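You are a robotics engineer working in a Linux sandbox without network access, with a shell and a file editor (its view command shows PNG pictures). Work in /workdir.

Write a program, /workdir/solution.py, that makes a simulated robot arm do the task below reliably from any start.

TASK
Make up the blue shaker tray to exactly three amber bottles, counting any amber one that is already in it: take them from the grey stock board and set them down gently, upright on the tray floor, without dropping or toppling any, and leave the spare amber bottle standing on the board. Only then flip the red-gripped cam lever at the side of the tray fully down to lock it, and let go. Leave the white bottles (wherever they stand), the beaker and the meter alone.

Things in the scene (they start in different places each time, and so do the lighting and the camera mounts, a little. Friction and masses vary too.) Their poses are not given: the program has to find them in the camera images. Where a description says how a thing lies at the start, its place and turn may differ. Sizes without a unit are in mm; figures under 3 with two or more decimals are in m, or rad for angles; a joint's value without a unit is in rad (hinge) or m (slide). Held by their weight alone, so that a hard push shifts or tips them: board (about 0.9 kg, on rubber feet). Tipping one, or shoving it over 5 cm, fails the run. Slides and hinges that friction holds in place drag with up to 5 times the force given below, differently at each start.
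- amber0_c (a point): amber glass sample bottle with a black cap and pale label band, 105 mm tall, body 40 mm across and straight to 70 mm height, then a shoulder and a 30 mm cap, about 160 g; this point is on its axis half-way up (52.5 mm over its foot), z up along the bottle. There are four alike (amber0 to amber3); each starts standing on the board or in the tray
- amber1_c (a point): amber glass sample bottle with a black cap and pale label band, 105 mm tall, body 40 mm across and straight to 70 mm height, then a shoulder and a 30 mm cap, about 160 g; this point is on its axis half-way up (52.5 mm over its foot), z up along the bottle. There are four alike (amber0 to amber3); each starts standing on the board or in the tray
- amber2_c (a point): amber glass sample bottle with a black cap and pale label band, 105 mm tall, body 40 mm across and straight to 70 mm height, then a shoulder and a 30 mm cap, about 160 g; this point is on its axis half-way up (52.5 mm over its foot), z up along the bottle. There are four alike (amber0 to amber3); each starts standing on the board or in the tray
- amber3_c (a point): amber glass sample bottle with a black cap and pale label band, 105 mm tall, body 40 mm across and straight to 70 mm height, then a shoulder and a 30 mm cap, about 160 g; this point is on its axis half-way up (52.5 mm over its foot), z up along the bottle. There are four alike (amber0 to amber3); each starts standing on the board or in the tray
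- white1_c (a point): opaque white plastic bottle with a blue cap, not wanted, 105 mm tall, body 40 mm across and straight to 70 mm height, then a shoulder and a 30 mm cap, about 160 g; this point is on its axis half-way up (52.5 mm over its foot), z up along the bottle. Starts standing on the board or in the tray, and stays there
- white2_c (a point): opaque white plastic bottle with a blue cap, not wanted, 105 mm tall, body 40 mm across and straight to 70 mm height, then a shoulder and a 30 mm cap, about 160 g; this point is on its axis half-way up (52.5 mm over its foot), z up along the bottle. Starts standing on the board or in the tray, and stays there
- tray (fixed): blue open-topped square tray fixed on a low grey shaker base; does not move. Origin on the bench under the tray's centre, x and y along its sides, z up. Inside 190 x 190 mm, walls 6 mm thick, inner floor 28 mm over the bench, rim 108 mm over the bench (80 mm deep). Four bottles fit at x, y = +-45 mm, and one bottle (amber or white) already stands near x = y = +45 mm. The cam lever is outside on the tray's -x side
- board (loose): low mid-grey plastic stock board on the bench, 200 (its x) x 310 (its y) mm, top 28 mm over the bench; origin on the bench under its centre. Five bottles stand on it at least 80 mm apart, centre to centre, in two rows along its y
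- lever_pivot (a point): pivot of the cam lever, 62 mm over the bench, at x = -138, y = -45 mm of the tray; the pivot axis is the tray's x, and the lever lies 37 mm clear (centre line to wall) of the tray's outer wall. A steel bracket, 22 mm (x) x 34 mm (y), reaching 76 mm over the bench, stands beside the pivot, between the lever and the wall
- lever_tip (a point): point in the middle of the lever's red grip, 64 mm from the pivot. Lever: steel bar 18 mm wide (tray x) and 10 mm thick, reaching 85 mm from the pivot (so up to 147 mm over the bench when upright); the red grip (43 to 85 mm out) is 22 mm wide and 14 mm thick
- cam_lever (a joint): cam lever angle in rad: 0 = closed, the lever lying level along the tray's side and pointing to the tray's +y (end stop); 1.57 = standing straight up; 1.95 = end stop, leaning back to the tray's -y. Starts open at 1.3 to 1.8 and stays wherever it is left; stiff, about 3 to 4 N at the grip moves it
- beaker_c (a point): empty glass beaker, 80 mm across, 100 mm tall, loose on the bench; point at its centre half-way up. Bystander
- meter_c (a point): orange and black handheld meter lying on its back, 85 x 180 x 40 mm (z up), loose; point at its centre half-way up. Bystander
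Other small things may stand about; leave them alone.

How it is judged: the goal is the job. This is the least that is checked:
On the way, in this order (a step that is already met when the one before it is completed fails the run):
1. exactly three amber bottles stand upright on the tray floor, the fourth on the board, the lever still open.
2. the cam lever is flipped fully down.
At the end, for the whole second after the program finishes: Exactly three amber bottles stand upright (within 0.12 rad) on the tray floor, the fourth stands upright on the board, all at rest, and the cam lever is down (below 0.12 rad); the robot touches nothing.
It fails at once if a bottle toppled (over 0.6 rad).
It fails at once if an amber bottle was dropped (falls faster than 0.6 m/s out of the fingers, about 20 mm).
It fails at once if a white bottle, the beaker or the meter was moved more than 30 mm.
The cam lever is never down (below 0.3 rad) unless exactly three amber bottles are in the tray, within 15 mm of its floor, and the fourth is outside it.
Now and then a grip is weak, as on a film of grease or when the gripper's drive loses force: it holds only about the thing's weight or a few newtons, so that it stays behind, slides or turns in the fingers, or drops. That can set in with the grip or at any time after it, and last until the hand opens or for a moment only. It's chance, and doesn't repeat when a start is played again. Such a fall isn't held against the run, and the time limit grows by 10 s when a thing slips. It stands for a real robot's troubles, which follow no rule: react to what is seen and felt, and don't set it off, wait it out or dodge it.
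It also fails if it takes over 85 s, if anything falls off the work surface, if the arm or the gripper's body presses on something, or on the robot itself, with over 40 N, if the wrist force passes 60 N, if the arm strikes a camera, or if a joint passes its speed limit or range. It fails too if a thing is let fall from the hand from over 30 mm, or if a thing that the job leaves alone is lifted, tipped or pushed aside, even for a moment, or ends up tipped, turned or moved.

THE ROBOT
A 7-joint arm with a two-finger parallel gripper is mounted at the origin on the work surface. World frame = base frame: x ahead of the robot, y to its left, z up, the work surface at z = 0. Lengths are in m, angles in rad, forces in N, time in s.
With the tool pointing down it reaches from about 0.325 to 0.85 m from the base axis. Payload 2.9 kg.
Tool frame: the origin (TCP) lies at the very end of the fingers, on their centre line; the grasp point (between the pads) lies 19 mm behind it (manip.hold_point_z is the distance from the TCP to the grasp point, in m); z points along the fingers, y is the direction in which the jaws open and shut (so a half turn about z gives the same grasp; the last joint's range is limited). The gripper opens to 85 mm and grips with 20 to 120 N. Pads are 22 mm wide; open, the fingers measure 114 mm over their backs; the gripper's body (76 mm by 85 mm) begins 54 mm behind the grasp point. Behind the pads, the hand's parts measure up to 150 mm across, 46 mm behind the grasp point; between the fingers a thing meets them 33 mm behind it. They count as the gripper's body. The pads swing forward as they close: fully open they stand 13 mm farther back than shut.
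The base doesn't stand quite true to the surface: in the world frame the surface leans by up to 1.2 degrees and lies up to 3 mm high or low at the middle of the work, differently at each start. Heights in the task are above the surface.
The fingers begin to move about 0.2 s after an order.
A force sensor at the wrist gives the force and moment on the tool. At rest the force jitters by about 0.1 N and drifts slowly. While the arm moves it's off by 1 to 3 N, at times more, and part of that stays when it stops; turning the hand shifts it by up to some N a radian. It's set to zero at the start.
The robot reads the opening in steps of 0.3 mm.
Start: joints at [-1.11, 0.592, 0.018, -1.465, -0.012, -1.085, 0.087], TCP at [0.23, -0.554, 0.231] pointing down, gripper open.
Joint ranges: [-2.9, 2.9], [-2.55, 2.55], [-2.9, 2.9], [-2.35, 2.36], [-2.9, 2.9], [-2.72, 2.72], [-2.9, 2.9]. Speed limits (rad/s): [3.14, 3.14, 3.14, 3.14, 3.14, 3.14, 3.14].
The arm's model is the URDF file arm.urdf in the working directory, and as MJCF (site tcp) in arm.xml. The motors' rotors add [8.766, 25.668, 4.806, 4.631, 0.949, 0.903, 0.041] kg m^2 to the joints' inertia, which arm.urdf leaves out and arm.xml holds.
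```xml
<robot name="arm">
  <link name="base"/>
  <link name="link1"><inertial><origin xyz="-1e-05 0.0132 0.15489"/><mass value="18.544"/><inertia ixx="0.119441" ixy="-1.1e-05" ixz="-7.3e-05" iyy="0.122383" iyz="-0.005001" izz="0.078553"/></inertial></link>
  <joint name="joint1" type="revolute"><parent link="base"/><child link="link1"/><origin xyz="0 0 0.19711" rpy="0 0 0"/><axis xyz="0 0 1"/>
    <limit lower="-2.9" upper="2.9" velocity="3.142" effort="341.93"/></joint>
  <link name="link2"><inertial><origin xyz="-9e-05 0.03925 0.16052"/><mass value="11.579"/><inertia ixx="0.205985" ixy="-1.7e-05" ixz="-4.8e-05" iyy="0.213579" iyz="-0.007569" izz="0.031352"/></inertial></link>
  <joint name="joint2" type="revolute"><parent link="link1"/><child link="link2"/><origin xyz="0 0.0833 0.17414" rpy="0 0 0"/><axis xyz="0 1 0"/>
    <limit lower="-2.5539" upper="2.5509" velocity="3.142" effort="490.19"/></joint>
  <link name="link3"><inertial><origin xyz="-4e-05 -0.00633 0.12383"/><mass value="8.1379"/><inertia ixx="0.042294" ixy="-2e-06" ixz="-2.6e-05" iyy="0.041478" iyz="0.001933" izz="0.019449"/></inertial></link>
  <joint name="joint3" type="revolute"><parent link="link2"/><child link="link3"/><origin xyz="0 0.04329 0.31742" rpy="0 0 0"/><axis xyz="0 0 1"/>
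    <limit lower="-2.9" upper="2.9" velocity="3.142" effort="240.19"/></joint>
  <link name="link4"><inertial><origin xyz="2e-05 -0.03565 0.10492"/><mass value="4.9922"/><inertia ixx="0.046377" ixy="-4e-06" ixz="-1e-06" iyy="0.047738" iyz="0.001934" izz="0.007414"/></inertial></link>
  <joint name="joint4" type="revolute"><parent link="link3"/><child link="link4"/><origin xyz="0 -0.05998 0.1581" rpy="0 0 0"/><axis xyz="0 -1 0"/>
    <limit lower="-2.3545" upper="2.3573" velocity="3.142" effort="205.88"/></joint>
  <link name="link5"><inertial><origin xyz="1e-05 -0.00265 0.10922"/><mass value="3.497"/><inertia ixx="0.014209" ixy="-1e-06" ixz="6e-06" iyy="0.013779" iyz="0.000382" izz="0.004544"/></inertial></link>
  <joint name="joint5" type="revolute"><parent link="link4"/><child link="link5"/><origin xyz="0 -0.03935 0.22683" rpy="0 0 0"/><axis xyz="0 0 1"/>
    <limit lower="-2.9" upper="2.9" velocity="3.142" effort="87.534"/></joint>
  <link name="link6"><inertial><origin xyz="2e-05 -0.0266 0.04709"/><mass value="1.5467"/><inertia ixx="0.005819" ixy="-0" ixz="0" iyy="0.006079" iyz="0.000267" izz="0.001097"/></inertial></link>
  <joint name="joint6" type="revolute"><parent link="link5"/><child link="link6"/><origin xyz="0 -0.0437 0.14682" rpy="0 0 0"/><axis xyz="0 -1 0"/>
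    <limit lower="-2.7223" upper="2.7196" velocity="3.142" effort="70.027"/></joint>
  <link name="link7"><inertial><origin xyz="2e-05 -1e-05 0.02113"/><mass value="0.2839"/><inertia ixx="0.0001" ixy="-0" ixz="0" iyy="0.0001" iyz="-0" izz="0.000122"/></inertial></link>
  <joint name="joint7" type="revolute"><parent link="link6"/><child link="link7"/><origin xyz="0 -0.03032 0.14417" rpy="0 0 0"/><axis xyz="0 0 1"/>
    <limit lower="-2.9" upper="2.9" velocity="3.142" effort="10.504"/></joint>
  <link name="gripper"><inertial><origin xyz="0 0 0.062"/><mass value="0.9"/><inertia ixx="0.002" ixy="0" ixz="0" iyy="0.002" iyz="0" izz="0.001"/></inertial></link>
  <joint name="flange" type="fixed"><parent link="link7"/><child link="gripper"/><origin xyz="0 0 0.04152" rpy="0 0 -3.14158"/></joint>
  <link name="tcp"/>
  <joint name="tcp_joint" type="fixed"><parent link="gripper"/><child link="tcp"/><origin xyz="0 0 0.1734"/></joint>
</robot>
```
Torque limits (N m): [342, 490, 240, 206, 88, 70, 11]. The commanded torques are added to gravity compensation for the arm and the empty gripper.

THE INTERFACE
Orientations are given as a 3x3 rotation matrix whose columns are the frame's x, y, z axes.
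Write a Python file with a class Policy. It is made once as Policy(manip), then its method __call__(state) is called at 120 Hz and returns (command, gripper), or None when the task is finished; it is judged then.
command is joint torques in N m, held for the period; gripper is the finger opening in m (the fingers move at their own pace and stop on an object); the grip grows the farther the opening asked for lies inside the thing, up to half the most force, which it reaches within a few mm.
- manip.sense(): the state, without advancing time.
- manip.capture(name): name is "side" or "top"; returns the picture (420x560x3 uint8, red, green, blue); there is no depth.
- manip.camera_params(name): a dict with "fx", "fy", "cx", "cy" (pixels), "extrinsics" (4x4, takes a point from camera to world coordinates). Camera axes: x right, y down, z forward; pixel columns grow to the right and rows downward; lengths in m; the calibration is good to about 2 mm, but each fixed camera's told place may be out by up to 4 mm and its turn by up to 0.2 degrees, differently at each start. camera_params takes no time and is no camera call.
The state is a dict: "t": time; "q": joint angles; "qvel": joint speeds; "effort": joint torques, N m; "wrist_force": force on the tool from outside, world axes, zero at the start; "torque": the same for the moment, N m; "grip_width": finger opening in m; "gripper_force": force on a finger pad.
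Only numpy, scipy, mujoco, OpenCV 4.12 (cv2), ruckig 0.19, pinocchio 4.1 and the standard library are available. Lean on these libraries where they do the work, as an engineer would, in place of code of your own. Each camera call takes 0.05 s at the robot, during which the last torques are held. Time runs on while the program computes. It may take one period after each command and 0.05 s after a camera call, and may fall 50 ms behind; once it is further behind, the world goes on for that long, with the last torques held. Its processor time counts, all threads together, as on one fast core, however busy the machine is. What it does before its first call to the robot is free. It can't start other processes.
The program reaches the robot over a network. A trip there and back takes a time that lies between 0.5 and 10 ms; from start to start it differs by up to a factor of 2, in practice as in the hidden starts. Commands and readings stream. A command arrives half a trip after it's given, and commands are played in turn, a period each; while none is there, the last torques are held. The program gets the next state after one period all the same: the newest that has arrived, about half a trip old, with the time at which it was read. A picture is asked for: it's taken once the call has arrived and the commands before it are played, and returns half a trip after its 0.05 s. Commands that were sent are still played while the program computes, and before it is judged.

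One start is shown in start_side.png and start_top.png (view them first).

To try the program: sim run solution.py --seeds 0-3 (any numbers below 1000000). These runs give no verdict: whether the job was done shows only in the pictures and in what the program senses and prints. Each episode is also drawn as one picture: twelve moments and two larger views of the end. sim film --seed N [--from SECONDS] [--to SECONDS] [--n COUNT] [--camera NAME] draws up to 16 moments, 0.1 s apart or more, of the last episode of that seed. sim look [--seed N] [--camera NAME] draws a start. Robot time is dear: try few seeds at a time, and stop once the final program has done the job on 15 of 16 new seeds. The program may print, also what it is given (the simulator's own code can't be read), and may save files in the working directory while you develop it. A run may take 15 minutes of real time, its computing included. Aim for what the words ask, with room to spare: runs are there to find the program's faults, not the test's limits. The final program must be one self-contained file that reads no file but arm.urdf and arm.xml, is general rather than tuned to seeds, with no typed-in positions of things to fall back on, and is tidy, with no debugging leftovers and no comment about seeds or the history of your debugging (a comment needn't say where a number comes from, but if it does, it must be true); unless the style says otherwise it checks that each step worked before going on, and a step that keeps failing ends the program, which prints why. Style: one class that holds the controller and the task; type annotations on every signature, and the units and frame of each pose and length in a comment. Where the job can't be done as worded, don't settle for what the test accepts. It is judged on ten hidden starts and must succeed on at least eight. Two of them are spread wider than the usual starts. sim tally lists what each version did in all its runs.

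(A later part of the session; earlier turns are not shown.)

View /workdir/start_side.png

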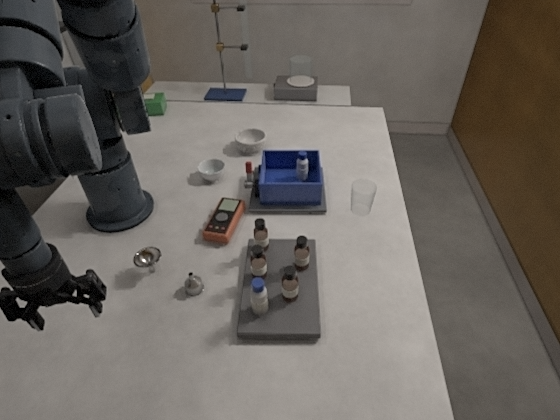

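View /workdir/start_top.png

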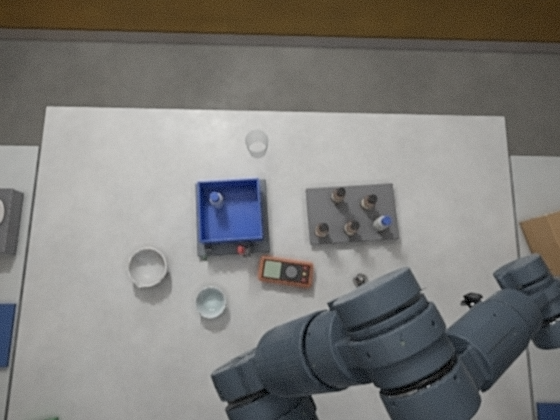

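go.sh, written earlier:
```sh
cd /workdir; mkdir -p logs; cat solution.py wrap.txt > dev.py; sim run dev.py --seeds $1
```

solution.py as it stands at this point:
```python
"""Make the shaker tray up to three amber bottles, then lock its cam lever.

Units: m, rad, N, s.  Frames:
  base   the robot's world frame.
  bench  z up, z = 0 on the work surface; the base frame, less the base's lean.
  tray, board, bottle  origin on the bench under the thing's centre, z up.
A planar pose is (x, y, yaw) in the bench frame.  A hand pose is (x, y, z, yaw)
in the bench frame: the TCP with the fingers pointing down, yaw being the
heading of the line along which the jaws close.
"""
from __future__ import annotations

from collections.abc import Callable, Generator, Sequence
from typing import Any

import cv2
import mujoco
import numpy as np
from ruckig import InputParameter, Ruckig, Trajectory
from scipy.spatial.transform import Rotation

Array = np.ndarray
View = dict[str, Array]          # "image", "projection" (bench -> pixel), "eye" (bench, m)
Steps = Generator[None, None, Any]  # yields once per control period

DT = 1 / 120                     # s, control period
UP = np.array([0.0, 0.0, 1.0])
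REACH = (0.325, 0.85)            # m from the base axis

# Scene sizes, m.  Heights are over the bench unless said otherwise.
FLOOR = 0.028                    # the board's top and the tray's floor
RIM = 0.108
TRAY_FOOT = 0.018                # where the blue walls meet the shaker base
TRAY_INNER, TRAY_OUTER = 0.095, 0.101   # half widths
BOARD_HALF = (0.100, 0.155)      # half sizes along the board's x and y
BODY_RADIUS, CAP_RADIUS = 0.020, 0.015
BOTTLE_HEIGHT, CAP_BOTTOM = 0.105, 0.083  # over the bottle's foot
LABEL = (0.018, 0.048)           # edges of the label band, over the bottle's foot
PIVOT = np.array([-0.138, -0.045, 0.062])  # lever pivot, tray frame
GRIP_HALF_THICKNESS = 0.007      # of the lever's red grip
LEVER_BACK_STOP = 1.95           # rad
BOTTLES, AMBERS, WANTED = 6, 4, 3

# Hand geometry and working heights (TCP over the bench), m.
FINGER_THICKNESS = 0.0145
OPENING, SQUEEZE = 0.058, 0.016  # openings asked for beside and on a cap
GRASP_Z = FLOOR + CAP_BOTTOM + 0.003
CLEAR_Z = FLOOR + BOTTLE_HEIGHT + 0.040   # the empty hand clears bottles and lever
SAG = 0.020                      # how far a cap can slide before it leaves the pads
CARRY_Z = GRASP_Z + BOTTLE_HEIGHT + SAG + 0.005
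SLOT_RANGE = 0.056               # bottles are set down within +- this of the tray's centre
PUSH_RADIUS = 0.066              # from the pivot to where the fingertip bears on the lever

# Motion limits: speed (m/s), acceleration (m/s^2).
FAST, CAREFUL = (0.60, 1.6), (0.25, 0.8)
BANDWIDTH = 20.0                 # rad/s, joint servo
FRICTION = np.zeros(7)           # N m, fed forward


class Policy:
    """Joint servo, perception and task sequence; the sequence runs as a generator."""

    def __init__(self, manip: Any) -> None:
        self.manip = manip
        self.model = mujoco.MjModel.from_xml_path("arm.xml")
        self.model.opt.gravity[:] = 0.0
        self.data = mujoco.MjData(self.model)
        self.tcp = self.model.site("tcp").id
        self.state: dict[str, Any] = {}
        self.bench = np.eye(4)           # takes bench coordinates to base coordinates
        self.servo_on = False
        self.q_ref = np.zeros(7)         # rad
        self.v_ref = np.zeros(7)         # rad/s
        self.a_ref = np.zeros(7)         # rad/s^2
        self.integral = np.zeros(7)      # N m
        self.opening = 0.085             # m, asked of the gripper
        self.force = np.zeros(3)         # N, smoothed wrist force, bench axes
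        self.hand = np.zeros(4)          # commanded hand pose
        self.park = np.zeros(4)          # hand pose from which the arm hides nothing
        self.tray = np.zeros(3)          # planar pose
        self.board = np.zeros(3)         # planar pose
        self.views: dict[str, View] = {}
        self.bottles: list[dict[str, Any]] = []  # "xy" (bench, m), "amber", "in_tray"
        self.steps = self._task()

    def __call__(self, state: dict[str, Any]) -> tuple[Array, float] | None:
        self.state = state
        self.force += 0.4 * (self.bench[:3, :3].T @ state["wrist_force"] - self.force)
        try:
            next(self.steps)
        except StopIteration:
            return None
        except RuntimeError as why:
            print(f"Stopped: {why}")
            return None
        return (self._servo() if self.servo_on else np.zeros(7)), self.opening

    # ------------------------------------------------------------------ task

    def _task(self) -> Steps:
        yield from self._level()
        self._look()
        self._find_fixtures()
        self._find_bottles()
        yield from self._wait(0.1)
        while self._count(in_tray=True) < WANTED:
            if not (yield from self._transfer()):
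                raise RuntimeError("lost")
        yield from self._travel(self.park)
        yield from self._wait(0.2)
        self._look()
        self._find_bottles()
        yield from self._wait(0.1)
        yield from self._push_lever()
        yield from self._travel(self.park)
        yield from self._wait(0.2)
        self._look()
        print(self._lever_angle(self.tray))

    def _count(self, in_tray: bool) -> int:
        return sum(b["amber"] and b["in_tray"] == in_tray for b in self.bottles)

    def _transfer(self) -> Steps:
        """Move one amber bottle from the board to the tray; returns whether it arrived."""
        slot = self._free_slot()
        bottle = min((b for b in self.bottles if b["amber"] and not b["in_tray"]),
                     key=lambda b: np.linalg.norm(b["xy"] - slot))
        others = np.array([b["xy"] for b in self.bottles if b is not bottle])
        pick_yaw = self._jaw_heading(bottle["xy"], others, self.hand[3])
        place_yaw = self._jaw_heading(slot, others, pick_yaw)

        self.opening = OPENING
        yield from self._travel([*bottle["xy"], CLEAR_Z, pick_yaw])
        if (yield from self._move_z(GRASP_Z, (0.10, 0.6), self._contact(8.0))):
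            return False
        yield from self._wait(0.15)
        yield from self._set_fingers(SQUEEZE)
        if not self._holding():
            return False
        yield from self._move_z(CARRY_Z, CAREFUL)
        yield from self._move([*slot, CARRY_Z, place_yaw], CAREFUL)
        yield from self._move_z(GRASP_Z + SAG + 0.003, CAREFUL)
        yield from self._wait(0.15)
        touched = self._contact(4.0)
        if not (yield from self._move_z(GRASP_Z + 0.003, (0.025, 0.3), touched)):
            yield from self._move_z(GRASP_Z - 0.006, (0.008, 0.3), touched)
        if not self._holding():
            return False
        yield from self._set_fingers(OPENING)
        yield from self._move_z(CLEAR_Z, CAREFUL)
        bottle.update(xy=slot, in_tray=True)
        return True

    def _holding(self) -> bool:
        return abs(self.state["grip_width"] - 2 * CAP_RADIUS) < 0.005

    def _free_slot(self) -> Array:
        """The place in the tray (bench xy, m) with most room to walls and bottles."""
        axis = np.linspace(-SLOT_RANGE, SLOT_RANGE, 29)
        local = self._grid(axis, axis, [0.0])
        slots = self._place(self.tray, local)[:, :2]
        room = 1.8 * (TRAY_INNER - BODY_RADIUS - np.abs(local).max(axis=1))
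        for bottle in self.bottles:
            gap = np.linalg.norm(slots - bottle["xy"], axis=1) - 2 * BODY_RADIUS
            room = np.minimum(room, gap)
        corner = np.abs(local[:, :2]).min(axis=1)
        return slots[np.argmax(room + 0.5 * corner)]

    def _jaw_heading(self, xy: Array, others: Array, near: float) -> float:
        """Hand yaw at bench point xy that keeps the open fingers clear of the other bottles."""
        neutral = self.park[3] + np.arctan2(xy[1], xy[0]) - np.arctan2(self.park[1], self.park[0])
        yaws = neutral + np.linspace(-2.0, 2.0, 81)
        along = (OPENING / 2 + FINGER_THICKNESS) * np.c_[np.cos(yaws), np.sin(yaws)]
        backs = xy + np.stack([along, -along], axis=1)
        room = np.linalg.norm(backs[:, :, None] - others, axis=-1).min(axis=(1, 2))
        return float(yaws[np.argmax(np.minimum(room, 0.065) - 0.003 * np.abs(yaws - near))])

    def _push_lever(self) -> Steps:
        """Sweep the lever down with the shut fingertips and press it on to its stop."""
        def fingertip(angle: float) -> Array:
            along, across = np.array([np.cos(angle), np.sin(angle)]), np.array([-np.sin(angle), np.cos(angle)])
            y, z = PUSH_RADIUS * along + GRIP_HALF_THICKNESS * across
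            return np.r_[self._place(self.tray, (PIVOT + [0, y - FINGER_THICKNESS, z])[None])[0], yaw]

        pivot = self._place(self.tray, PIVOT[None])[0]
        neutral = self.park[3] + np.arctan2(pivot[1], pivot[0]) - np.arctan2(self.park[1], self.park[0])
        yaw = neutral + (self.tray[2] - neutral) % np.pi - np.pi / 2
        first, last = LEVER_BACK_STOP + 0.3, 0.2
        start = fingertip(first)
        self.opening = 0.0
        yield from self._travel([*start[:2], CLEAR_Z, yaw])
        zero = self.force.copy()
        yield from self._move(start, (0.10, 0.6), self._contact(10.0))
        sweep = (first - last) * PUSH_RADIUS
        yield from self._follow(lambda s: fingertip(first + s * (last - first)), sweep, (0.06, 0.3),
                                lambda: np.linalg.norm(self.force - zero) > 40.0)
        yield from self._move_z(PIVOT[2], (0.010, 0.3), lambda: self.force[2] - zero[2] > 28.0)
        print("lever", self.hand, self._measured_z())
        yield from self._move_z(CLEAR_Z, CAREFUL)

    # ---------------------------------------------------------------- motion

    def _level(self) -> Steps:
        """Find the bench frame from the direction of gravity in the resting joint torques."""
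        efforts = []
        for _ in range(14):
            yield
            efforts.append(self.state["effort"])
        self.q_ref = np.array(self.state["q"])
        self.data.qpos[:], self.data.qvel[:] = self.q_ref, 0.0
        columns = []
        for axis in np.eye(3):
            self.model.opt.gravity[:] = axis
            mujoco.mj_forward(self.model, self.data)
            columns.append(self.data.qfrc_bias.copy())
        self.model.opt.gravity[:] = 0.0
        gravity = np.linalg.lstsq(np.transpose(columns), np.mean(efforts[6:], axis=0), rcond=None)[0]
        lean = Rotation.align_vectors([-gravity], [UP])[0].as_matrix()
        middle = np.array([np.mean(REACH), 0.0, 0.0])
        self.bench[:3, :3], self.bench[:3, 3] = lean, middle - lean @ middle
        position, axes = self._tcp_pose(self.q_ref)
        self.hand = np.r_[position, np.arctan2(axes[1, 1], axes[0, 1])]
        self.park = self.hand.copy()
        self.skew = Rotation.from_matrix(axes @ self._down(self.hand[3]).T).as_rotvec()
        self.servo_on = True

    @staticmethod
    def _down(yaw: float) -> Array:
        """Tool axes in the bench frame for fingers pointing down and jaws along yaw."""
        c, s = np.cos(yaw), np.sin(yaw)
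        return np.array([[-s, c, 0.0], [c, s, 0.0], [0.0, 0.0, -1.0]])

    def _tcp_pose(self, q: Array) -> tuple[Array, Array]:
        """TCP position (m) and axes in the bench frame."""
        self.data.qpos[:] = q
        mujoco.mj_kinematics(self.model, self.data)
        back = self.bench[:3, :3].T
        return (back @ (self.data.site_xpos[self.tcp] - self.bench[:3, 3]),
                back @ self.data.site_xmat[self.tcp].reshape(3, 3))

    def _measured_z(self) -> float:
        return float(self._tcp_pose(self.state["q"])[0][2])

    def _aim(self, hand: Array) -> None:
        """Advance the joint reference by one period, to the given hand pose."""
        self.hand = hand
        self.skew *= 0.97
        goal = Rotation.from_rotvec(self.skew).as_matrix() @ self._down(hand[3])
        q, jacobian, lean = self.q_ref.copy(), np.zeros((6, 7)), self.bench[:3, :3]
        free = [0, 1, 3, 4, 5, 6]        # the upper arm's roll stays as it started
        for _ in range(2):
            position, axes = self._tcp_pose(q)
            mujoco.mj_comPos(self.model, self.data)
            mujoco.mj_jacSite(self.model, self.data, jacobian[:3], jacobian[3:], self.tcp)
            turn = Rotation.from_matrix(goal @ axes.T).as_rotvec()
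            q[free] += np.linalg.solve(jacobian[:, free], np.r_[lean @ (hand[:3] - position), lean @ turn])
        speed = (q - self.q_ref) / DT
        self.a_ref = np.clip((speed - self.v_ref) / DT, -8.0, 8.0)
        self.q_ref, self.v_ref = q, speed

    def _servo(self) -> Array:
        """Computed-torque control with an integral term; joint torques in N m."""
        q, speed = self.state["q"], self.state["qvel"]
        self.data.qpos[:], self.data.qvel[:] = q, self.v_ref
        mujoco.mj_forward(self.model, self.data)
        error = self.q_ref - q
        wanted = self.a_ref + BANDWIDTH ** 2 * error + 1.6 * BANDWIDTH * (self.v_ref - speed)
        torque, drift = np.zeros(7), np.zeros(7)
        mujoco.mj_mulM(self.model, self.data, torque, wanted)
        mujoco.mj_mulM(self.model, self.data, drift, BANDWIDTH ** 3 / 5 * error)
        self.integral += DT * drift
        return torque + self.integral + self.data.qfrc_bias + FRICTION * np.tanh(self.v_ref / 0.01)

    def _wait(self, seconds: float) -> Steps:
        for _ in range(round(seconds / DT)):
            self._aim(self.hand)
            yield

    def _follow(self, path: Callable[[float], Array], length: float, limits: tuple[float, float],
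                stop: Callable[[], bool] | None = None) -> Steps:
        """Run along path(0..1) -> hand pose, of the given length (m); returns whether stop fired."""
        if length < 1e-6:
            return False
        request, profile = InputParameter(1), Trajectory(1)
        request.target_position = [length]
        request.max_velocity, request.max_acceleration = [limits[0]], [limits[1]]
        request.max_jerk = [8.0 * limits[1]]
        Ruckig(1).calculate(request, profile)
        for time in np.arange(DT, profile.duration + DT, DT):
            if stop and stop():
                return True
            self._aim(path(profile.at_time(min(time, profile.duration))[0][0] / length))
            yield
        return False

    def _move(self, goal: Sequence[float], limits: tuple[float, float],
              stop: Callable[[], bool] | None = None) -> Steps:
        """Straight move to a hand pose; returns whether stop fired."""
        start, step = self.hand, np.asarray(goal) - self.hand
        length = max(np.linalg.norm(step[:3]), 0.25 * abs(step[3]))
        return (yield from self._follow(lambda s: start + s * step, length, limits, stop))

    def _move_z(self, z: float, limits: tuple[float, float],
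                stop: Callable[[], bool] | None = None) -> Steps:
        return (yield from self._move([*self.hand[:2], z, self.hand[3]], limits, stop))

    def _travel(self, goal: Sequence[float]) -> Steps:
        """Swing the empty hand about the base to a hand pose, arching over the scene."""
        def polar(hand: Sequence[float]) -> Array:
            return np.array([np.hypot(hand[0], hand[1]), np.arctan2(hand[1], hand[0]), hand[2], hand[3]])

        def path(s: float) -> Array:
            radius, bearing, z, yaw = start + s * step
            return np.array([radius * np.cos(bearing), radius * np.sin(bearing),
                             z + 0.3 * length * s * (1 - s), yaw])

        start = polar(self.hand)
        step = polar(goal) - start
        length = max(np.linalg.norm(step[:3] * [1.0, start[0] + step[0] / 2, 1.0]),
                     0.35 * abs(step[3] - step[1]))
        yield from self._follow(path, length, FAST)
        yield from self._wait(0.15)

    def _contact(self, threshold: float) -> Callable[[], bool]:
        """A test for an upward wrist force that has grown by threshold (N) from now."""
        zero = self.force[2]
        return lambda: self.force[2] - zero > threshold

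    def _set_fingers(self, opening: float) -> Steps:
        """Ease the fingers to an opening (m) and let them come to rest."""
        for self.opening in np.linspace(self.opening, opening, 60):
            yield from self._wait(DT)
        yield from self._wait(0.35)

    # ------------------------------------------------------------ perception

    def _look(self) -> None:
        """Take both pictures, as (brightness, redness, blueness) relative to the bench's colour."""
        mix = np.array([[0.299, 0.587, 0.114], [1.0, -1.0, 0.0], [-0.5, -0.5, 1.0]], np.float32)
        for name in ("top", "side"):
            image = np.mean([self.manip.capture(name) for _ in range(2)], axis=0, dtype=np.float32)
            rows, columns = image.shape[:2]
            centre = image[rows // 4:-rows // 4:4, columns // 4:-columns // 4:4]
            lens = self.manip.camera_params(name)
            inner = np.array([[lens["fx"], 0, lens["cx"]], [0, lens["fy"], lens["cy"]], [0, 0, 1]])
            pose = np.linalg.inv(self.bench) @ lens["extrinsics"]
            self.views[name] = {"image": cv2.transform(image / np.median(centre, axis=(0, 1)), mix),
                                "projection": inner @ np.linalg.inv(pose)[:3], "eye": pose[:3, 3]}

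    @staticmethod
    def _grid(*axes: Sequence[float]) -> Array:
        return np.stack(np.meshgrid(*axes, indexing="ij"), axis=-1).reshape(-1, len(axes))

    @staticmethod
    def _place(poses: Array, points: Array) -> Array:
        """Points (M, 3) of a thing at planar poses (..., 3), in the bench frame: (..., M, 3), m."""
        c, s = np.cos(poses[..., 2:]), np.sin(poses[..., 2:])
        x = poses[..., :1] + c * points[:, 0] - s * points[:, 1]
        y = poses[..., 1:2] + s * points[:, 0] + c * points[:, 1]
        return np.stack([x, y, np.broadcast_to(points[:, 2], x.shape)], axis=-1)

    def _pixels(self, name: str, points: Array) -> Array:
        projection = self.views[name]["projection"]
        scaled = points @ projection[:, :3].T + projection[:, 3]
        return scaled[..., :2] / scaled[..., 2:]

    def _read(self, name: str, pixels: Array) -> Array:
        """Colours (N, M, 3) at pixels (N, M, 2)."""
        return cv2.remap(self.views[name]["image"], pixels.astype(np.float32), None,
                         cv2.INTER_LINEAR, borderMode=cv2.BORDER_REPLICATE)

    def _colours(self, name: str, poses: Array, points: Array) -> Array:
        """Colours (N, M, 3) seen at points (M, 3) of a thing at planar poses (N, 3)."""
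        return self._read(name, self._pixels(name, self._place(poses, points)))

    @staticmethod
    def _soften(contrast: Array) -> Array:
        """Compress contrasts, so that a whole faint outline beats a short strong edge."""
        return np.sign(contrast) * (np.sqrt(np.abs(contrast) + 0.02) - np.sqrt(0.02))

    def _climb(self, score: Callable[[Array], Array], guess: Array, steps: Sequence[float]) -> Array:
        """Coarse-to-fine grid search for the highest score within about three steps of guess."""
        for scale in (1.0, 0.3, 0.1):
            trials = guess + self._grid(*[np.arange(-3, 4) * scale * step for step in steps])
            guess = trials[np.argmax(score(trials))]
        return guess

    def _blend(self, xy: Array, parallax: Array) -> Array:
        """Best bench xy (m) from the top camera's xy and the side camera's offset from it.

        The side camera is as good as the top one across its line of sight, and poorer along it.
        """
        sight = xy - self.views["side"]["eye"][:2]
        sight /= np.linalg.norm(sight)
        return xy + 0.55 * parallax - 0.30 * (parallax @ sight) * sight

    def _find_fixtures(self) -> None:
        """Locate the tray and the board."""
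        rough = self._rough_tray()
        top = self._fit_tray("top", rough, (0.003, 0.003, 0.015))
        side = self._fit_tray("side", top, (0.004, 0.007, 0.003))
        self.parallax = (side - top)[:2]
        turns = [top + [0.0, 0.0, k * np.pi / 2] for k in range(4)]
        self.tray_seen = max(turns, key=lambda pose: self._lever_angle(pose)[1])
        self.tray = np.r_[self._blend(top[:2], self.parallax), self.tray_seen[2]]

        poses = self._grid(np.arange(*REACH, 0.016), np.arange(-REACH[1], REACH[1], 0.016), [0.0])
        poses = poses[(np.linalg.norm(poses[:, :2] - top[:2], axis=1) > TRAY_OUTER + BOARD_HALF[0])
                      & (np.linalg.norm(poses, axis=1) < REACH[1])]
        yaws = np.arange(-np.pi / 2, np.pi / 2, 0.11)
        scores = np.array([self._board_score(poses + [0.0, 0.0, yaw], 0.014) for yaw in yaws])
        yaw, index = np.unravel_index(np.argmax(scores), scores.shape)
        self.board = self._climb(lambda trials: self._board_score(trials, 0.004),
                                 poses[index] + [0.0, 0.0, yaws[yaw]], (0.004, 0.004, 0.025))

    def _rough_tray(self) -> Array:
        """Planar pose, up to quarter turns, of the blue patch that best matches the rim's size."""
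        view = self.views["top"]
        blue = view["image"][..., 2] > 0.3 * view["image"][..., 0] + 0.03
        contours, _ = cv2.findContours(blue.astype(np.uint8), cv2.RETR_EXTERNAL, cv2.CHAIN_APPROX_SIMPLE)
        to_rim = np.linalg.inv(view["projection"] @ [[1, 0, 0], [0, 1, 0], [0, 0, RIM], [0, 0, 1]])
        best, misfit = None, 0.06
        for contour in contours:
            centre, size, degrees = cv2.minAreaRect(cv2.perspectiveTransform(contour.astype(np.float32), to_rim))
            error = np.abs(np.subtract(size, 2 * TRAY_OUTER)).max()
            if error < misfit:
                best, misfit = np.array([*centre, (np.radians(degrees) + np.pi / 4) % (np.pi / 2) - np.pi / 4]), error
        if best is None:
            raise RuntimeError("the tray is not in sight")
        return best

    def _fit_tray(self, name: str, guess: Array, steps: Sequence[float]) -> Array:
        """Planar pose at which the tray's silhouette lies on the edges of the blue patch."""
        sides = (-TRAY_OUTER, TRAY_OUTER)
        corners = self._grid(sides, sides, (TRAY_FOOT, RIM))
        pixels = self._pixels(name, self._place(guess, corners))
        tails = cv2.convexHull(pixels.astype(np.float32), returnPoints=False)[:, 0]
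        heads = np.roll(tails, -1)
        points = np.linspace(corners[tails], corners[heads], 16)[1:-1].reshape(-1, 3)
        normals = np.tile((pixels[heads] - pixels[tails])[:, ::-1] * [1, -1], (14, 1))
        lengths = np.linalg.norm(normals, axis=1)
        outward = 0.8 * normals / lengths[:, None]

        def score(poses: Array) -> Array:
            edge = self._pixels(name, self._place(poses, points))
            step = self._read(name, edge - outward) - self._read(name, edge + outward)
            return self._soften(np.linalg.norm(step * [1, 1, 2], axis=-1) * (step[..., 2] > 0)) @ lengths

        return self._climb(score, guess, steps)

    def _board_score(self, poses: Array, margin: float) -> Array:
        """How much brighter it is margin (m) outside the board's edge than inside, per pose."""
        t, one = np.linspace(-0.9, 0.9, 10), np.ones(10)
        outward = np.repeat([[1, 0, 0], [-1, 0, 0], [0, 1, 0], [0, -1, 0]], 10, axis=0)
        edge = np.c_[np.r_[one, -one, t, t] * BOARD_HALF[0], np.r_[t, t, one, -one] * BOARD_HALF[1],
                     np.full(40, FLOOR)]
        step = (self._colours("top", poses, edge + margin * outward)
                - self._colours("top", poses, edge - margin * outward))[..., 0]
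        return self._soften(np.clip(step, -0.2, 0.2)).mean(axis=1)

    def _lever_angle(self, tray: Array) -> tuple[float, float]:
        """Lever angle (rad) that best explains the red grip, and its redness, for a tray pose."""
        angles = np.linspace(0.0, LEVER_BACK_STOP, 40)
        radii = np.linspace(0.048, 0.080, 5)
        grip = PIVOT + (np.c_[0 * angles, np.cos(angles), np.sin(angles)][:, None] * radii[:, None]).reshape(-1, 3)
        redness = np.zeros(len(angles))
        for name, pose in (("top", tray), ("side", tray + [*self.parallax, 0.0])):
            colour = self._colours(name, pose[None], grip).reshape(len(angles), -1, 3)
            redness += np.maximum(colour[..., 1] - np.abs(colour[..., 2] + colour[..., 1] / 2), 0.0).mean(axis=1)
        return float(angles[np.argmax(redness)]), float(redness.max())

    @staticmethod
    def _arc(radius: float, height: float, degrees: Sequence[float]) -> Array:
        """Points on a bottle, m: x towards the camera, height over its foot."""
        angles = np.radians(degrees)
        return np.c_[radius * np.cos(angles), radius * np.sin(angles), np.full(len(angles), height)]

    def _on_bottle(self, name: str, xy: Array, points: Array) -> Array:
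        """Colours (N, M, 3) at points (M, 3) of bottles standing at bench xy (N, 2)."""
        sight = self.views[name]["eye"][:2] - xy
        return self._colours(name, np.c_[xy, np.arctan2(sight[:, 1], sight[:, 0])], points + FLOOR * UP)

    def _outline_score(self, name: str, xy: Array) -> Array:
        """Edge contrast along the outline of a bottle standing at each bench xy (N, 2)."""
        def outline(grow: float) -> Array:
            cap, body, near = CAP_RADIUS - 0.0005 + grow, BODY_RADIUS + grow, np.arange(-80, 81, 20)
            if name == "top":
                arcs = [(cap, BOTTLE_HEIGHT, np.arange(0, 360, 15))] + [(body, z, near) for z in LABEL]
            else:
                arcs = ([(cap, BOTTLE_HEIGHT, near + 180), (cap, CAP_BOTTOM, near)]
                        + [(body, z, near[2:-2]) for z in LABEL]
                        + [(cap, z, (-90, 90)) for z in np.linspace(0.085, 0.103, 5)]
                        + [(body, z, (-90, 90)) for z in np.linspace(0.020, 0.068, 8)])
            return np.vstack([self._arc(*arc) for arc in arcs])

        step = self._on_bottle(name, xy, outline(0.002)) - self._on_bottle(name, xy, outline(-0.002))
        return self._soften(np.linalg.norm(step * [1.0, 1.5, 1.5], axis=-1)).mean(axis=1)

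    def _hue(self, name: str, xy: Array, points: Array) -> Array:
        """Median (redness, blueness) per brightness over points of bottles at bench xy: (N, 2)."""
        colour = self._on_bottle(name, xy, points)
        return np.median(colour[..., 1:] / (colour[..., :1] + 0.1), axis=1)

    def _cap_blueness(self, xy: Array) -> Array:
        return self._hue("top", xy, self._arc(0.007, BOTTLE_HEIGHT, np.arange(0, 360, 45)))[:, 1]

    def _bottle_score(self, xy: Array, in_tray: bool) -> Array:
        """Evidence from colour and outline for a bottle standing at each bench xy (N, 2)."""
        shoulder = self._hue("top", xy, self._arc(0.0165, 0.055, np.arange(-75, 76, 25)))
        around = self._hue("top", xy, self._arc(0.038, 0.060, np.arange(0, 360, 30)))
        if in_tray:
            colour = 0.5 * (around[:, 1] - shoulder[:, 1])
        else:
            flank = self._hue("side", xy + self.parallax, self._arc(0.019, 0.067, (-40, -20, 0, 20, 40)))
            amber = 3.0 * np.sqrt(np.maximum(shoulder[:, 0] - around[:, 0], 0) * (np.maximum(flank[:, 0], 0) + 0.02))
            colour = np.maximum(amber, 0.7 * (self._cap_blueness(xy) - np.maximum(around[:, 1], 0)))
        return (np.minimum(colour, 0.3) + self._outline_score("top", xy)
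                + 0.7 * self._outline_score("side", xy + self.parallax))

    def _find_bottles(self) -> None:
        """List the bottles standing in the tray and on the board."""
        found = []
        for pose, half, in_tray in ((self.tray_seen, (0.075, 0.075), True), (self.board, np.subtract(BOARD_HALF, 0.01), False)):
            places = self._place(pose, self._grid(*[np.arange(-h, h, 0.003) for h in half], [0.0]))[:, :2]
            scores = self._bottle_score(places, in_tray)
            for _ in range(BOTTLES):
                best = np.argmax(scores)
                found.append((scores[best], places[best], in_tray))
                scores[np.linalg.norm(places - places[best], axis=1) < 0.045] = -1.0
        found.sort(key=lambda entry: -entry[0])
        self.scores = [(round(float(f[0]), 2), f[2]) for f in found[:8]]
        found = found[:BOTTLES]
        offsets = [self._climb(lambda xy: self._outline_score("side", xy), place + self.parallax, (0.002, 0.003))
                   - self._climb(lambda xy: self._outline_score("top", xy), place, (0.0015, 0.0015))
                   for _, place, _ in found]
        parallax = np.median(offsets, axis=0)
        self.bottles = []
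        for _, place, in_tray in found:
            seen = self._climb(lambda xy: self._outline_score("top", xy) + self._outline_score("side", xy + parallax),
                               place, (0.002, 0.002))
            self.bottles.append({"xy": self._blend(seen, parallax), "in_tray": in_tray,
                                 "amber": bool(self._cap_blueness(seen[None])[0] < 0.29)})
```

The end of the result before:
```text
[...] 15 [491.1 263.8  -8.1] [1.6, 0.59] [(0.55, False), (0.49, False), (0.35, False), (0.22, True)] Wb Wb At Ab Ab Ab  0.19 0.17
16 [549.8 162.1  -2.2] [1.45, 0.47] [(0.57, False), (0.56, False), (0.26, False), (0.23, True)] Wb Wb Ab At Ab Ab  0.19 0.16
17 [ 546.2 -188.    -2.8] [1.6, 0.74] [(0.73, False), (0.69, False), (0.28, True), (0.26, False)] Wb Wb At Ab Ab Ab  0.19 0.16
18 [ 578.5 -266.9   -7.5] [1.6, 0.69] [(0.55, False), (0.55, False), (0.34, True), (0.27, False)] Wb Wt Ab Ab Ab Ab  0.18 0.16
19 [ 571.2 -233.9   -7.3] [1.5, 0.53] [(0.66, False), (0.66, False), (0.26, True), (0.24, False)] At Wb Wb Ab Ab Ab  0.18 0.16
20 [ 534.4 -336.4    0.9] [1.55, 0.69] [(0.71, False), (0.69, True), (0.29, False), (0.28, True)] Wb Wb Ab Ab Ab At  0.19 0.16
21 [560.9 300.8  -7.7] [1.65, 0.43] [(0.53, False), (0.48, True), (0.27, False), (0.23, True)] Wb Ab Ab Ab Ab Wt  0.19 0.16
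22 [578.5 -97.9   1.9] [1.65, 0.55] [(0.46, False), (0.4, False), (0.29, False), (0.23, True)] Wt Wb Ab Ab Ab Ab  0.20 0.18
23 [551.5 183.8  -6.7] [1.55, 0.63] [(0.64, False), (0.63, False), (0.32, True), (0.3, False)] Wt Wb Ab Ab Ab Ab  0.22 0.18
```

```bash
cd /workdir; time bash go.sh 2; python -c "import matplotlib; print(matplotlib.__version__)"; ls pics
```

```text
seed 2: ran (36.88 s, 0.62 s of it while the program computed)
  peaks (forces smoothed over 0.04 s; joint_speed as a share of its limit): {'wrist_N': 36.92, 'joint_speed': 0.4}
  printed:
    t 0.1 Wb Wb Ab Ab Ab At
    t 24.3 Wb[0.3 0.5] Wb[ 0.4 -0.3] Ab[ 0.2 -0. ] At[4.9 2.5] At[2.4 4.2] At[0.3 0.3]
    lever [ 0.5  0.3  0.1 -1.7] 0.0682104893173026
    (0.09999999999999999, 0.47975216805934906)
    log /workdir/logs/0.pkl
seed 2 drawn, picture: /workdir/pics/film_25_2.png
1 run
film_25_2.png
look_1.png
look_2.png
s.png
t.png

real	0m49.963s
user	0m0.042s
sys	0m0.006s
Traceback (most recent call last):
  File "<string>", line 1, in <module>
    import matplotlib; print(matplotlib.__version__)
    ^^^^^^^^^^^^^^^^^
ModuleNotFoundError: No module named 'matplotlib'
```

View /workdir/pics/film_25_2.png

```bash
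cd /workdir; cat > plot.py <<'E'
import pickle,sys,numpy as np,cv2,solution as S
def get(k):
    L=pickle.load(open(f'logs/{k}.pkl','rb'));R=L['rows'];p=S.Policy(None);p.bench=L['bench']
    A={n:np.array([r[n] for r in R]) for n in R[0] if n!='name'};A['name']=[r['name'] for r in R]
    A['p']=np.array([p._tcp_pose(q)[0] for q in A['q']]);return L,A
def plot(t,panels,fn,W=1800,H=190):
    out=[];col=[(0,0,220),(0,150,0),(220,0,0),(0,150,200),(200,0,200),(150,150,0),(0,0,0)]
    for name,Y in panels:
        Y=Y.reshape(len(t),-1);im=np.full((H,W,3),255,np.uint8);lo,hi=Y.min(),Y.max()+1e-9
        X=(t-t[0])/(t[-1]-t[0])*(W-70)+60
        for s in np.arange(np.ceil(t[0]),t[-1],1 if t[-1]-t[0]>4 else .1):
            x=int(np.interp(s,t,X));cv2.line(im,(x,0),(x,H),(225,)*3);cv2.putText(im,'%g'%round(s,1),(x,H-2),0,.35,(0,0,0))
        for v in np.linspace(lo,hi,5):
            y=int(H-12-(v-lo)/(hi-lo)*(H-24));cv2.line(im,(60,y),(W,y),(225,)*3);cv2.putText(im,'%.3g'%v,(0,y+4),0,.4,(0,0,0))
        for j in range(Y.shape[1]): cv2.polylines(im,[np.c_[X,H-12-(Y[:,j]-lo)/(hi-lo)*(H-24)].astype(np.int32)],False,col[j],1,cv2.LINE_AA)
        cv2.putText(im,name,(70,14),0,.5,(0,0,0));out.append(im)
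    cv2.imwrite(fn,np.vstack(out))
if __name__=='__main__':
    L,A=get(sys.argv[1]);t=A['t'];a,b=map(float,sys.argv[2:4]) if len(sys.argv)>2 else (0,999);m=(t>max(a,.13))&(t<b)&(A['hand'][:,2]>0)
    plot(t[m],[(n,y[m]) for n,y in [('z',A['p'][:,2]*1e3),('err mm',(A['p']-A['hand'][:,:3])*1e3),('force',A['f'].clip(-8,40)),('torque',A['torque'].clip(-.5,.5)),('width',np.c_[A['grip_width'],A['op']]*1e3),('gripF',A['gripper_force']),('I',A['I']),('qerr mrad',(A['qr']-A['q'])*1e3)]],'pics/p.png')
E
python plot.py 0; python -c "
from plot import *
L,A=get(0);p=S.Policy(None);import mujoco
from scipy.signal import savgol_filter
acc=savgol_filter(A['qvel'],15,2,deriv=1,delta=1/120,axis=0);r=[]
for q,v,a,tau in zip(A['q'],A['qvel'],acc,A['tau']):
    p.data.qpos[:]=q;p.data.qvel[:]=v;p.data.qacc[:]=a;mujoco.mj_inverse(p.model,p.data);r.append(tau-p.data.qfrc_inverse)
r=np.array(r)
for j in range(7):
    m=(abs(A['qvel'][:,j])>.02)&(abs(A['f']).max(1)<5);v=A['qvel'][m,j]
    if m.sum()>20: print(j,np.linalg.lstsq(np.c_[np.sign(v),v,v*0+1,acc[m,j]],r[m,j],rcond=None)[0].round(2))
"
```

View /workdir/pics/p.png

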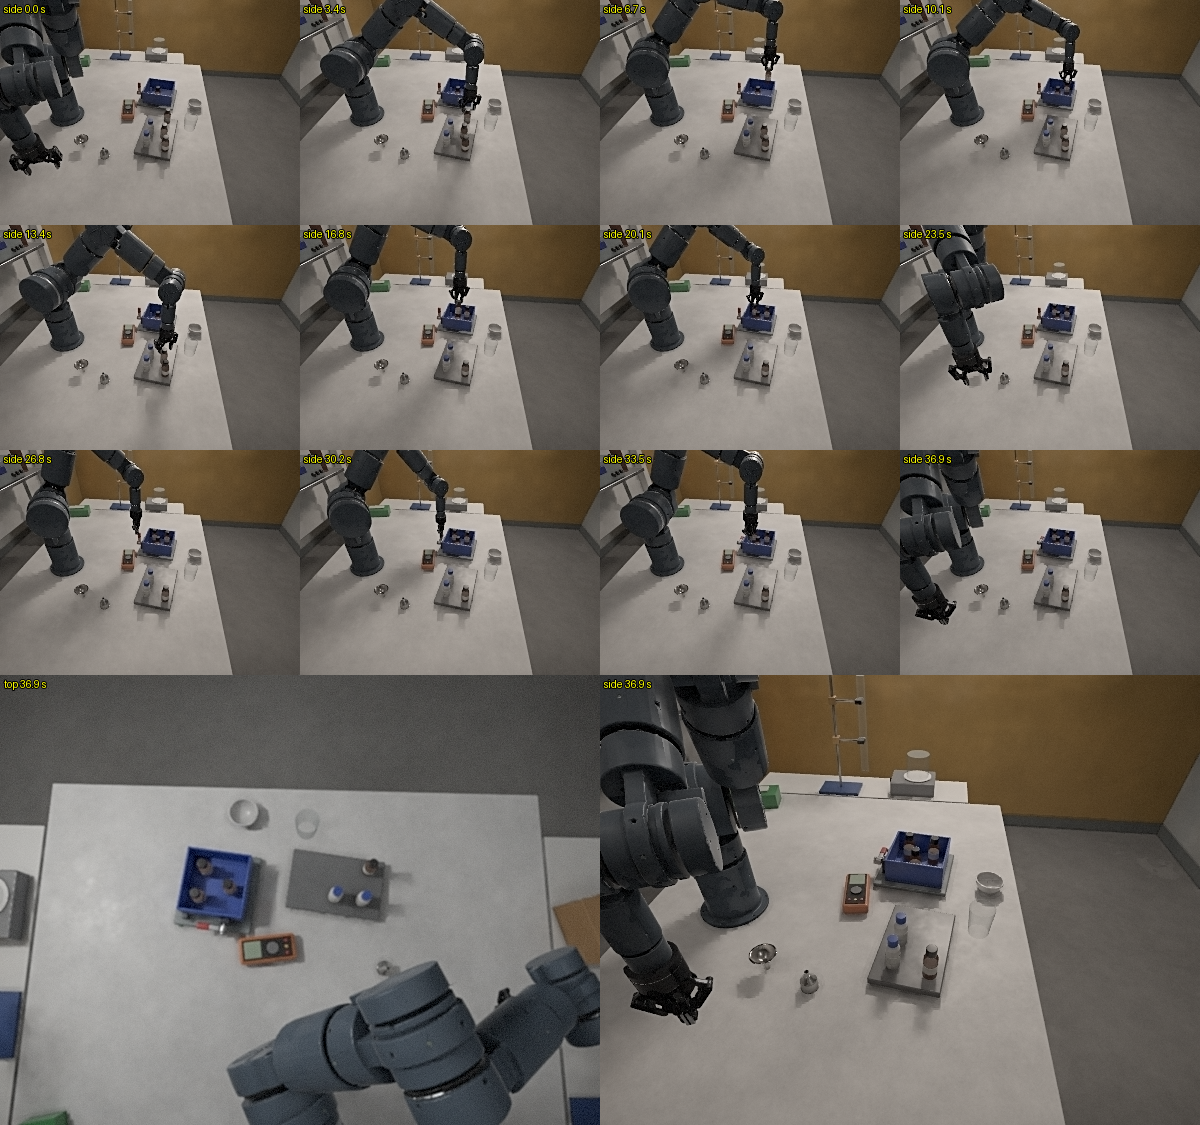

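```text
0 [23.97 16.67 -0.19  0.56]
1 [45.04 22.46 -0.55  2.34]
3 [16.31 11.    0.17  0.33]
4 [ 6.01 -4.51  0.02  0.16]
5 [ 6.98  2.72 -0.01  0.07]
6 [ 0.82  0.34 -0.    0.  ]
```

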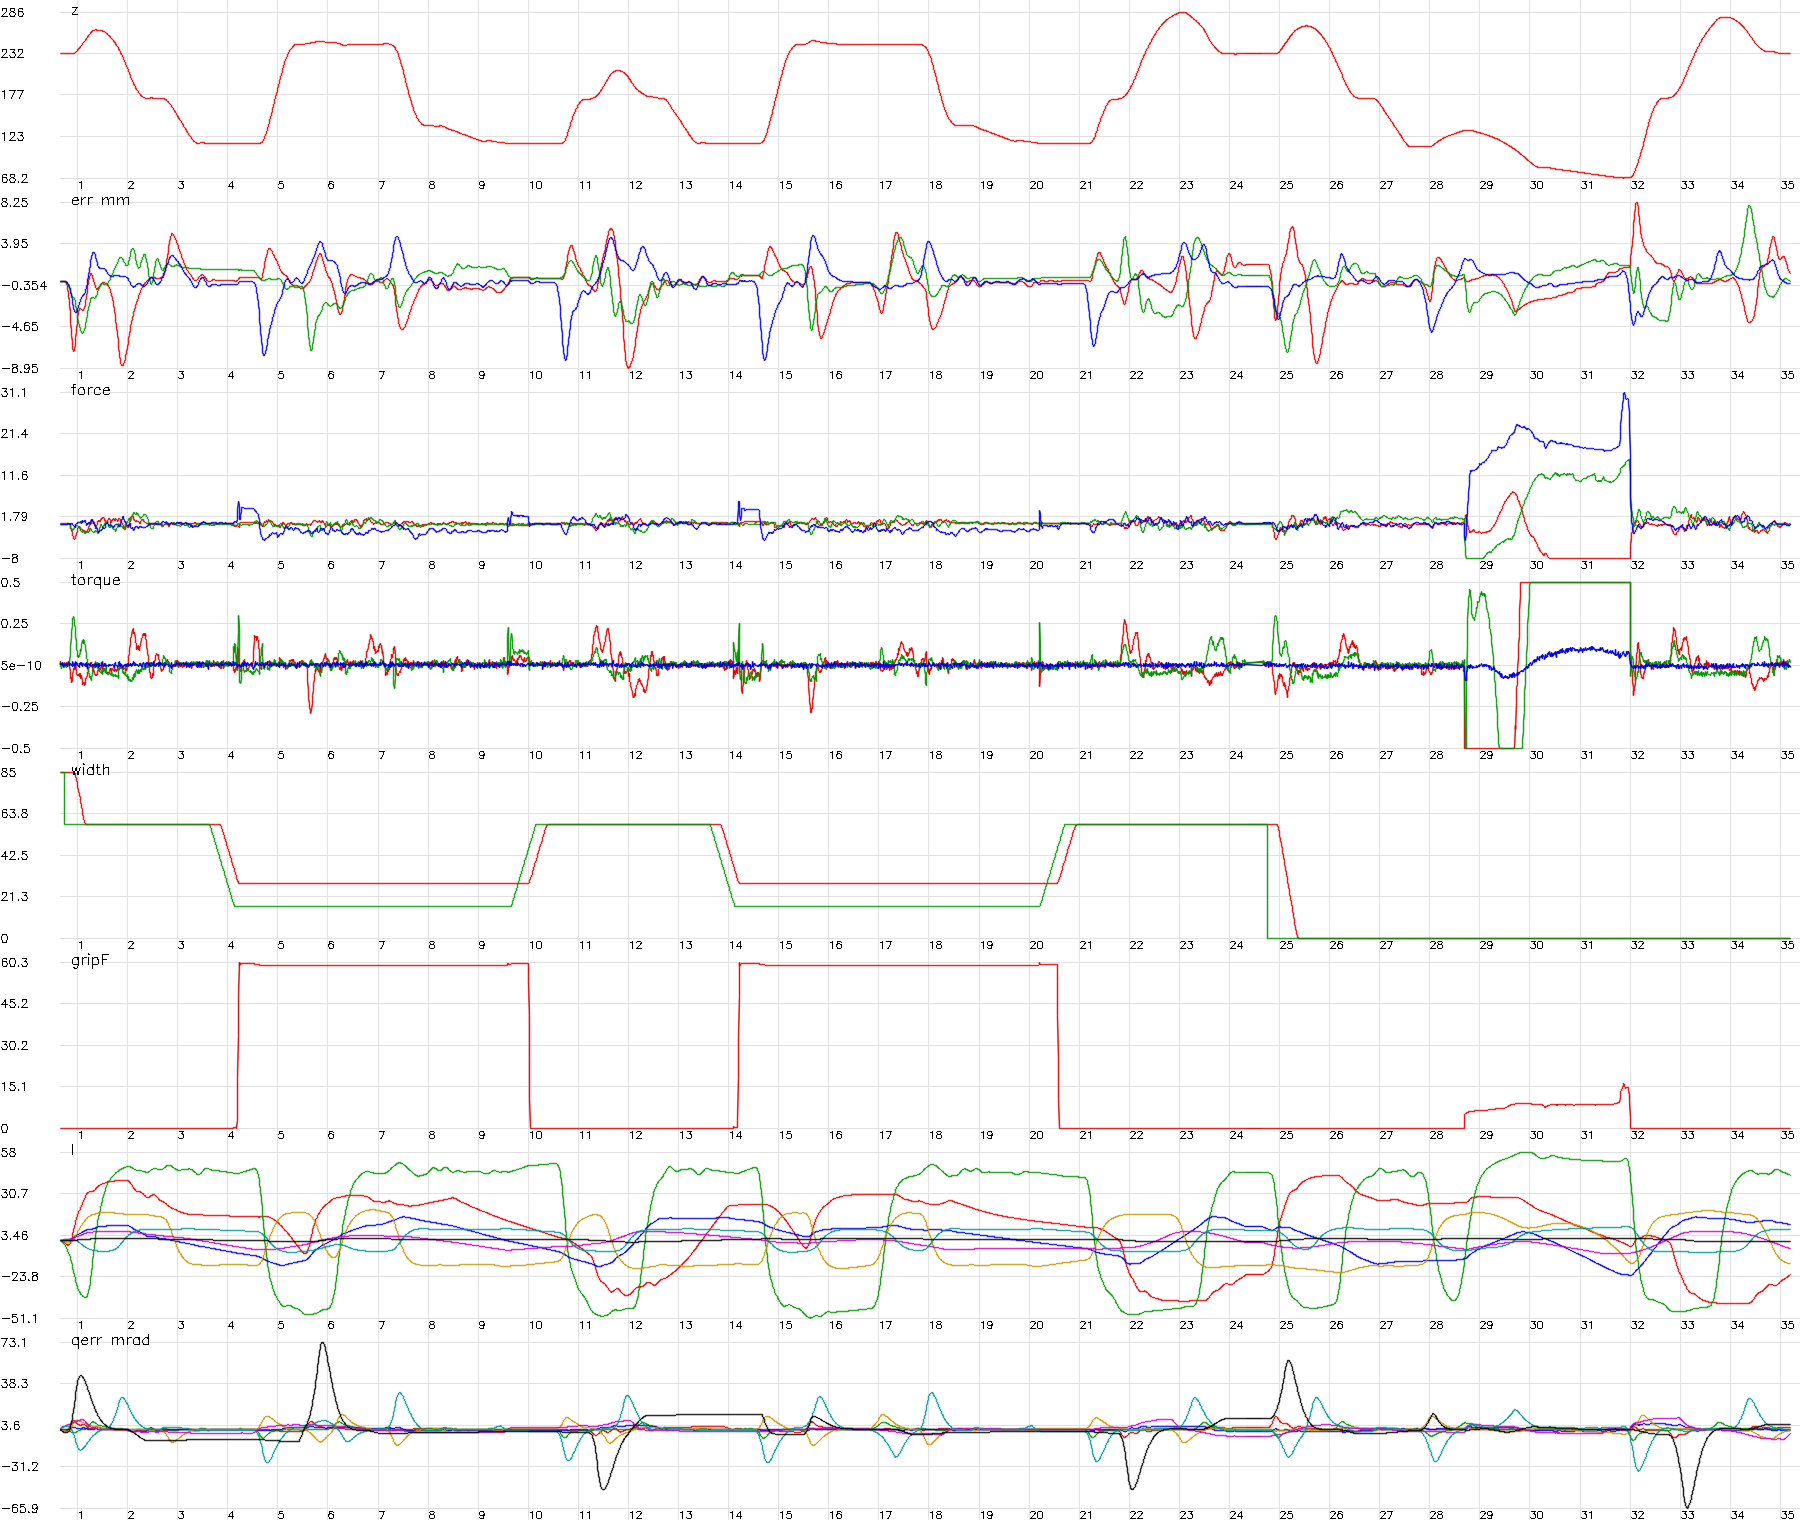

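```bash
cd /workdir; sed -i 's/^FRICTION = .*/FRICTION = np.array([20.0, 38.0, 14.0, 14.0, 5.0, 6.0, 0.7])  # N m, Coulomb friction fed forward/; s|np.tanh(self.v_ref / 0.01)|np.tanh(self.v_ref / 0.004)|' solution.py
sed -i "s/self.file = '.*/self.file = '\/workdir\/logs\/%d.pkl' % os.getpid()/" wrap.txt; sed -i "s/A\['f'\].clip(-8,40)/A['f']/" plot.py
time bash go.sh 3-8
```

```text
seed 3: ran (44.98 s, 0.71 s of it while the program computed)
  peaks (forces smoothed over 0.04 s; joint_speed as a share of its limit): {'wrist_N': 35.46, 'joint_speed': 0.51}
  printed:
    t 0.1 Wt Wb Ab Ab Ab Ab
    t 34.3 Wt[-1.2  0.8] At[0.1 1. ] At[0.8 2.8] At[0.7 6.6] Wb[ 0.1 -0.4] Ab[-0.   0.4]
    lever [ 0.4 -0.3  0.1 -1.5] 0.06720832116391487
    (0.049999999999999996, 0.7680263817310333)
    log /workdir/logs/8762.pkl
seed 4: ran (34.97 s, 0.65 s of it while the program computed)
  peaks (forces smoothed over 0.04 s; joint_speed as a share of its limit): {'wrist_N': 32.41, 'joint_speed': 0.37}
  printed:
    t 0.1 Wb Ab Wb At Ab Ab
    t 23.1 Wb[ 0.7 -0.3] Ab[ 0.8 -1.5] At[ 0.9 -0.7] Wb[ 1.  -2.1] At[-0.3  0.3] At[-0.2 -1. ]
    lever [ 0.4  0.2  0.1 -1.7] 0.07099561398522755
    (0.049999999999999996, 0.5858246982097626)
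    log /workdir/logs/8764.pkl
seed 5: ran (35.48 s, 0.65 s of it while the program computed)
  peaks (forces smoothed over 0.04 s; joint_speed as a share of its limit): {'wrist_N': 37.8, 'joint_speed': 0.56}
  printed:
    t 0.1 Wb At Wb Ab Ab Ab
    t 24.5 At[1.2 2.6] At[-0.4  2.7] Wb[1.6 3.6] At[0.1 1.9] Wb[-0.1 -2. ] Ab[ 0.4 -1.3]
    lever [ 0.4 -0.1  0.1 -1.6] 0.06772497011345328
    (0.15, 0.5695967078208923)
    log /workdir/logs/8767.pkl
seed 6: ran (45.63 s, 0.74 s of it while the program computed)
  peaks (forces smoothed over 0.04 s; joint_speed as a share of its limit): {'wrist_N': 32.46, 'joint_speed': 0.55}
  printed:
    t 0.1 Wb Ab Ab Ab Ab Wt
    t 33.3 At[ 0.6 -2.2] Wb[-0.5 -0.2] At[2.2 0.3] Ab[-0.8 -0.6] At[0.8 0.8] Wt[-0.6 -0. ]
    lever [ 0.4  0.3  0.1 -1.6] 0.07038574971171899
    (0.049999999999999996, 0.5799181014299393)
    log /workdir/logs/8766.pkl
seed 7: ran (34.66 s, 0.6 s of it while the program computed)
  peaks (forces smoothed over 0.04 s; joint_speed as a share of its limit): {'wrist_N': 34.89, 'joint_speed': 0.43}
  printed:
    t 0.1 Wb At Wb Ab Ab Ab
    t 24.4 At[0.2 0.8] At[ 0.8 -0. ] At[-0.7  1.8] Wb[-0.2 -1. ] Ab[ 0.2 -0.2] Wb[-0.3  0.4]
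    lever [ 0.5 -0.3  0.1 -1.6] 0.0704903137453361
    (0.049999999999999996, 0.7316279411315918)
    log /workdir/logs/10158.pkl
seed 8: ran (36.93 s, 0.64 s of it while the program computed)
  peaks (forces smoothed over 0.04 s; joint_speed as a share of its limit): {'wrist_N': 32.0, 'joint_speed': 0.56}
  printed:
    t 0.1 Wb Ab Wb Ab At Ab
    t 24.6 Wb[-0.2 -0.8] Wb[-0.4  0.4] Ab[-0.1 -1.1] At[-0.6 -0. ] At[-0.6 -1.2] At[-1.3 -5.2]
    lever [ 0.4  0.2  0.1 -1.5] 0.06801649709152084
    (0.09999999999999999, 0.6819335967302322)
    log /workdir/logs/10678.pkl
seed 3 drawn, picture: /workdir/pics/film_31_3.png
seed 4 drawn, picture: /workdir/pics/film_31_4.png
seed 5 drawn, picture: /workdir/pics/film_31_5.png
seed 6 drawn, picture: /workdir/pics/film_31_6.png
seed 7 drawn, picture: /workdir/pics/film_31_7.png
seed 8 drawn, picture: /workdir/pics/film_31_8.png
6 run

real	1m32.012s
user	0m0.033s
sys	0m0.011s
```

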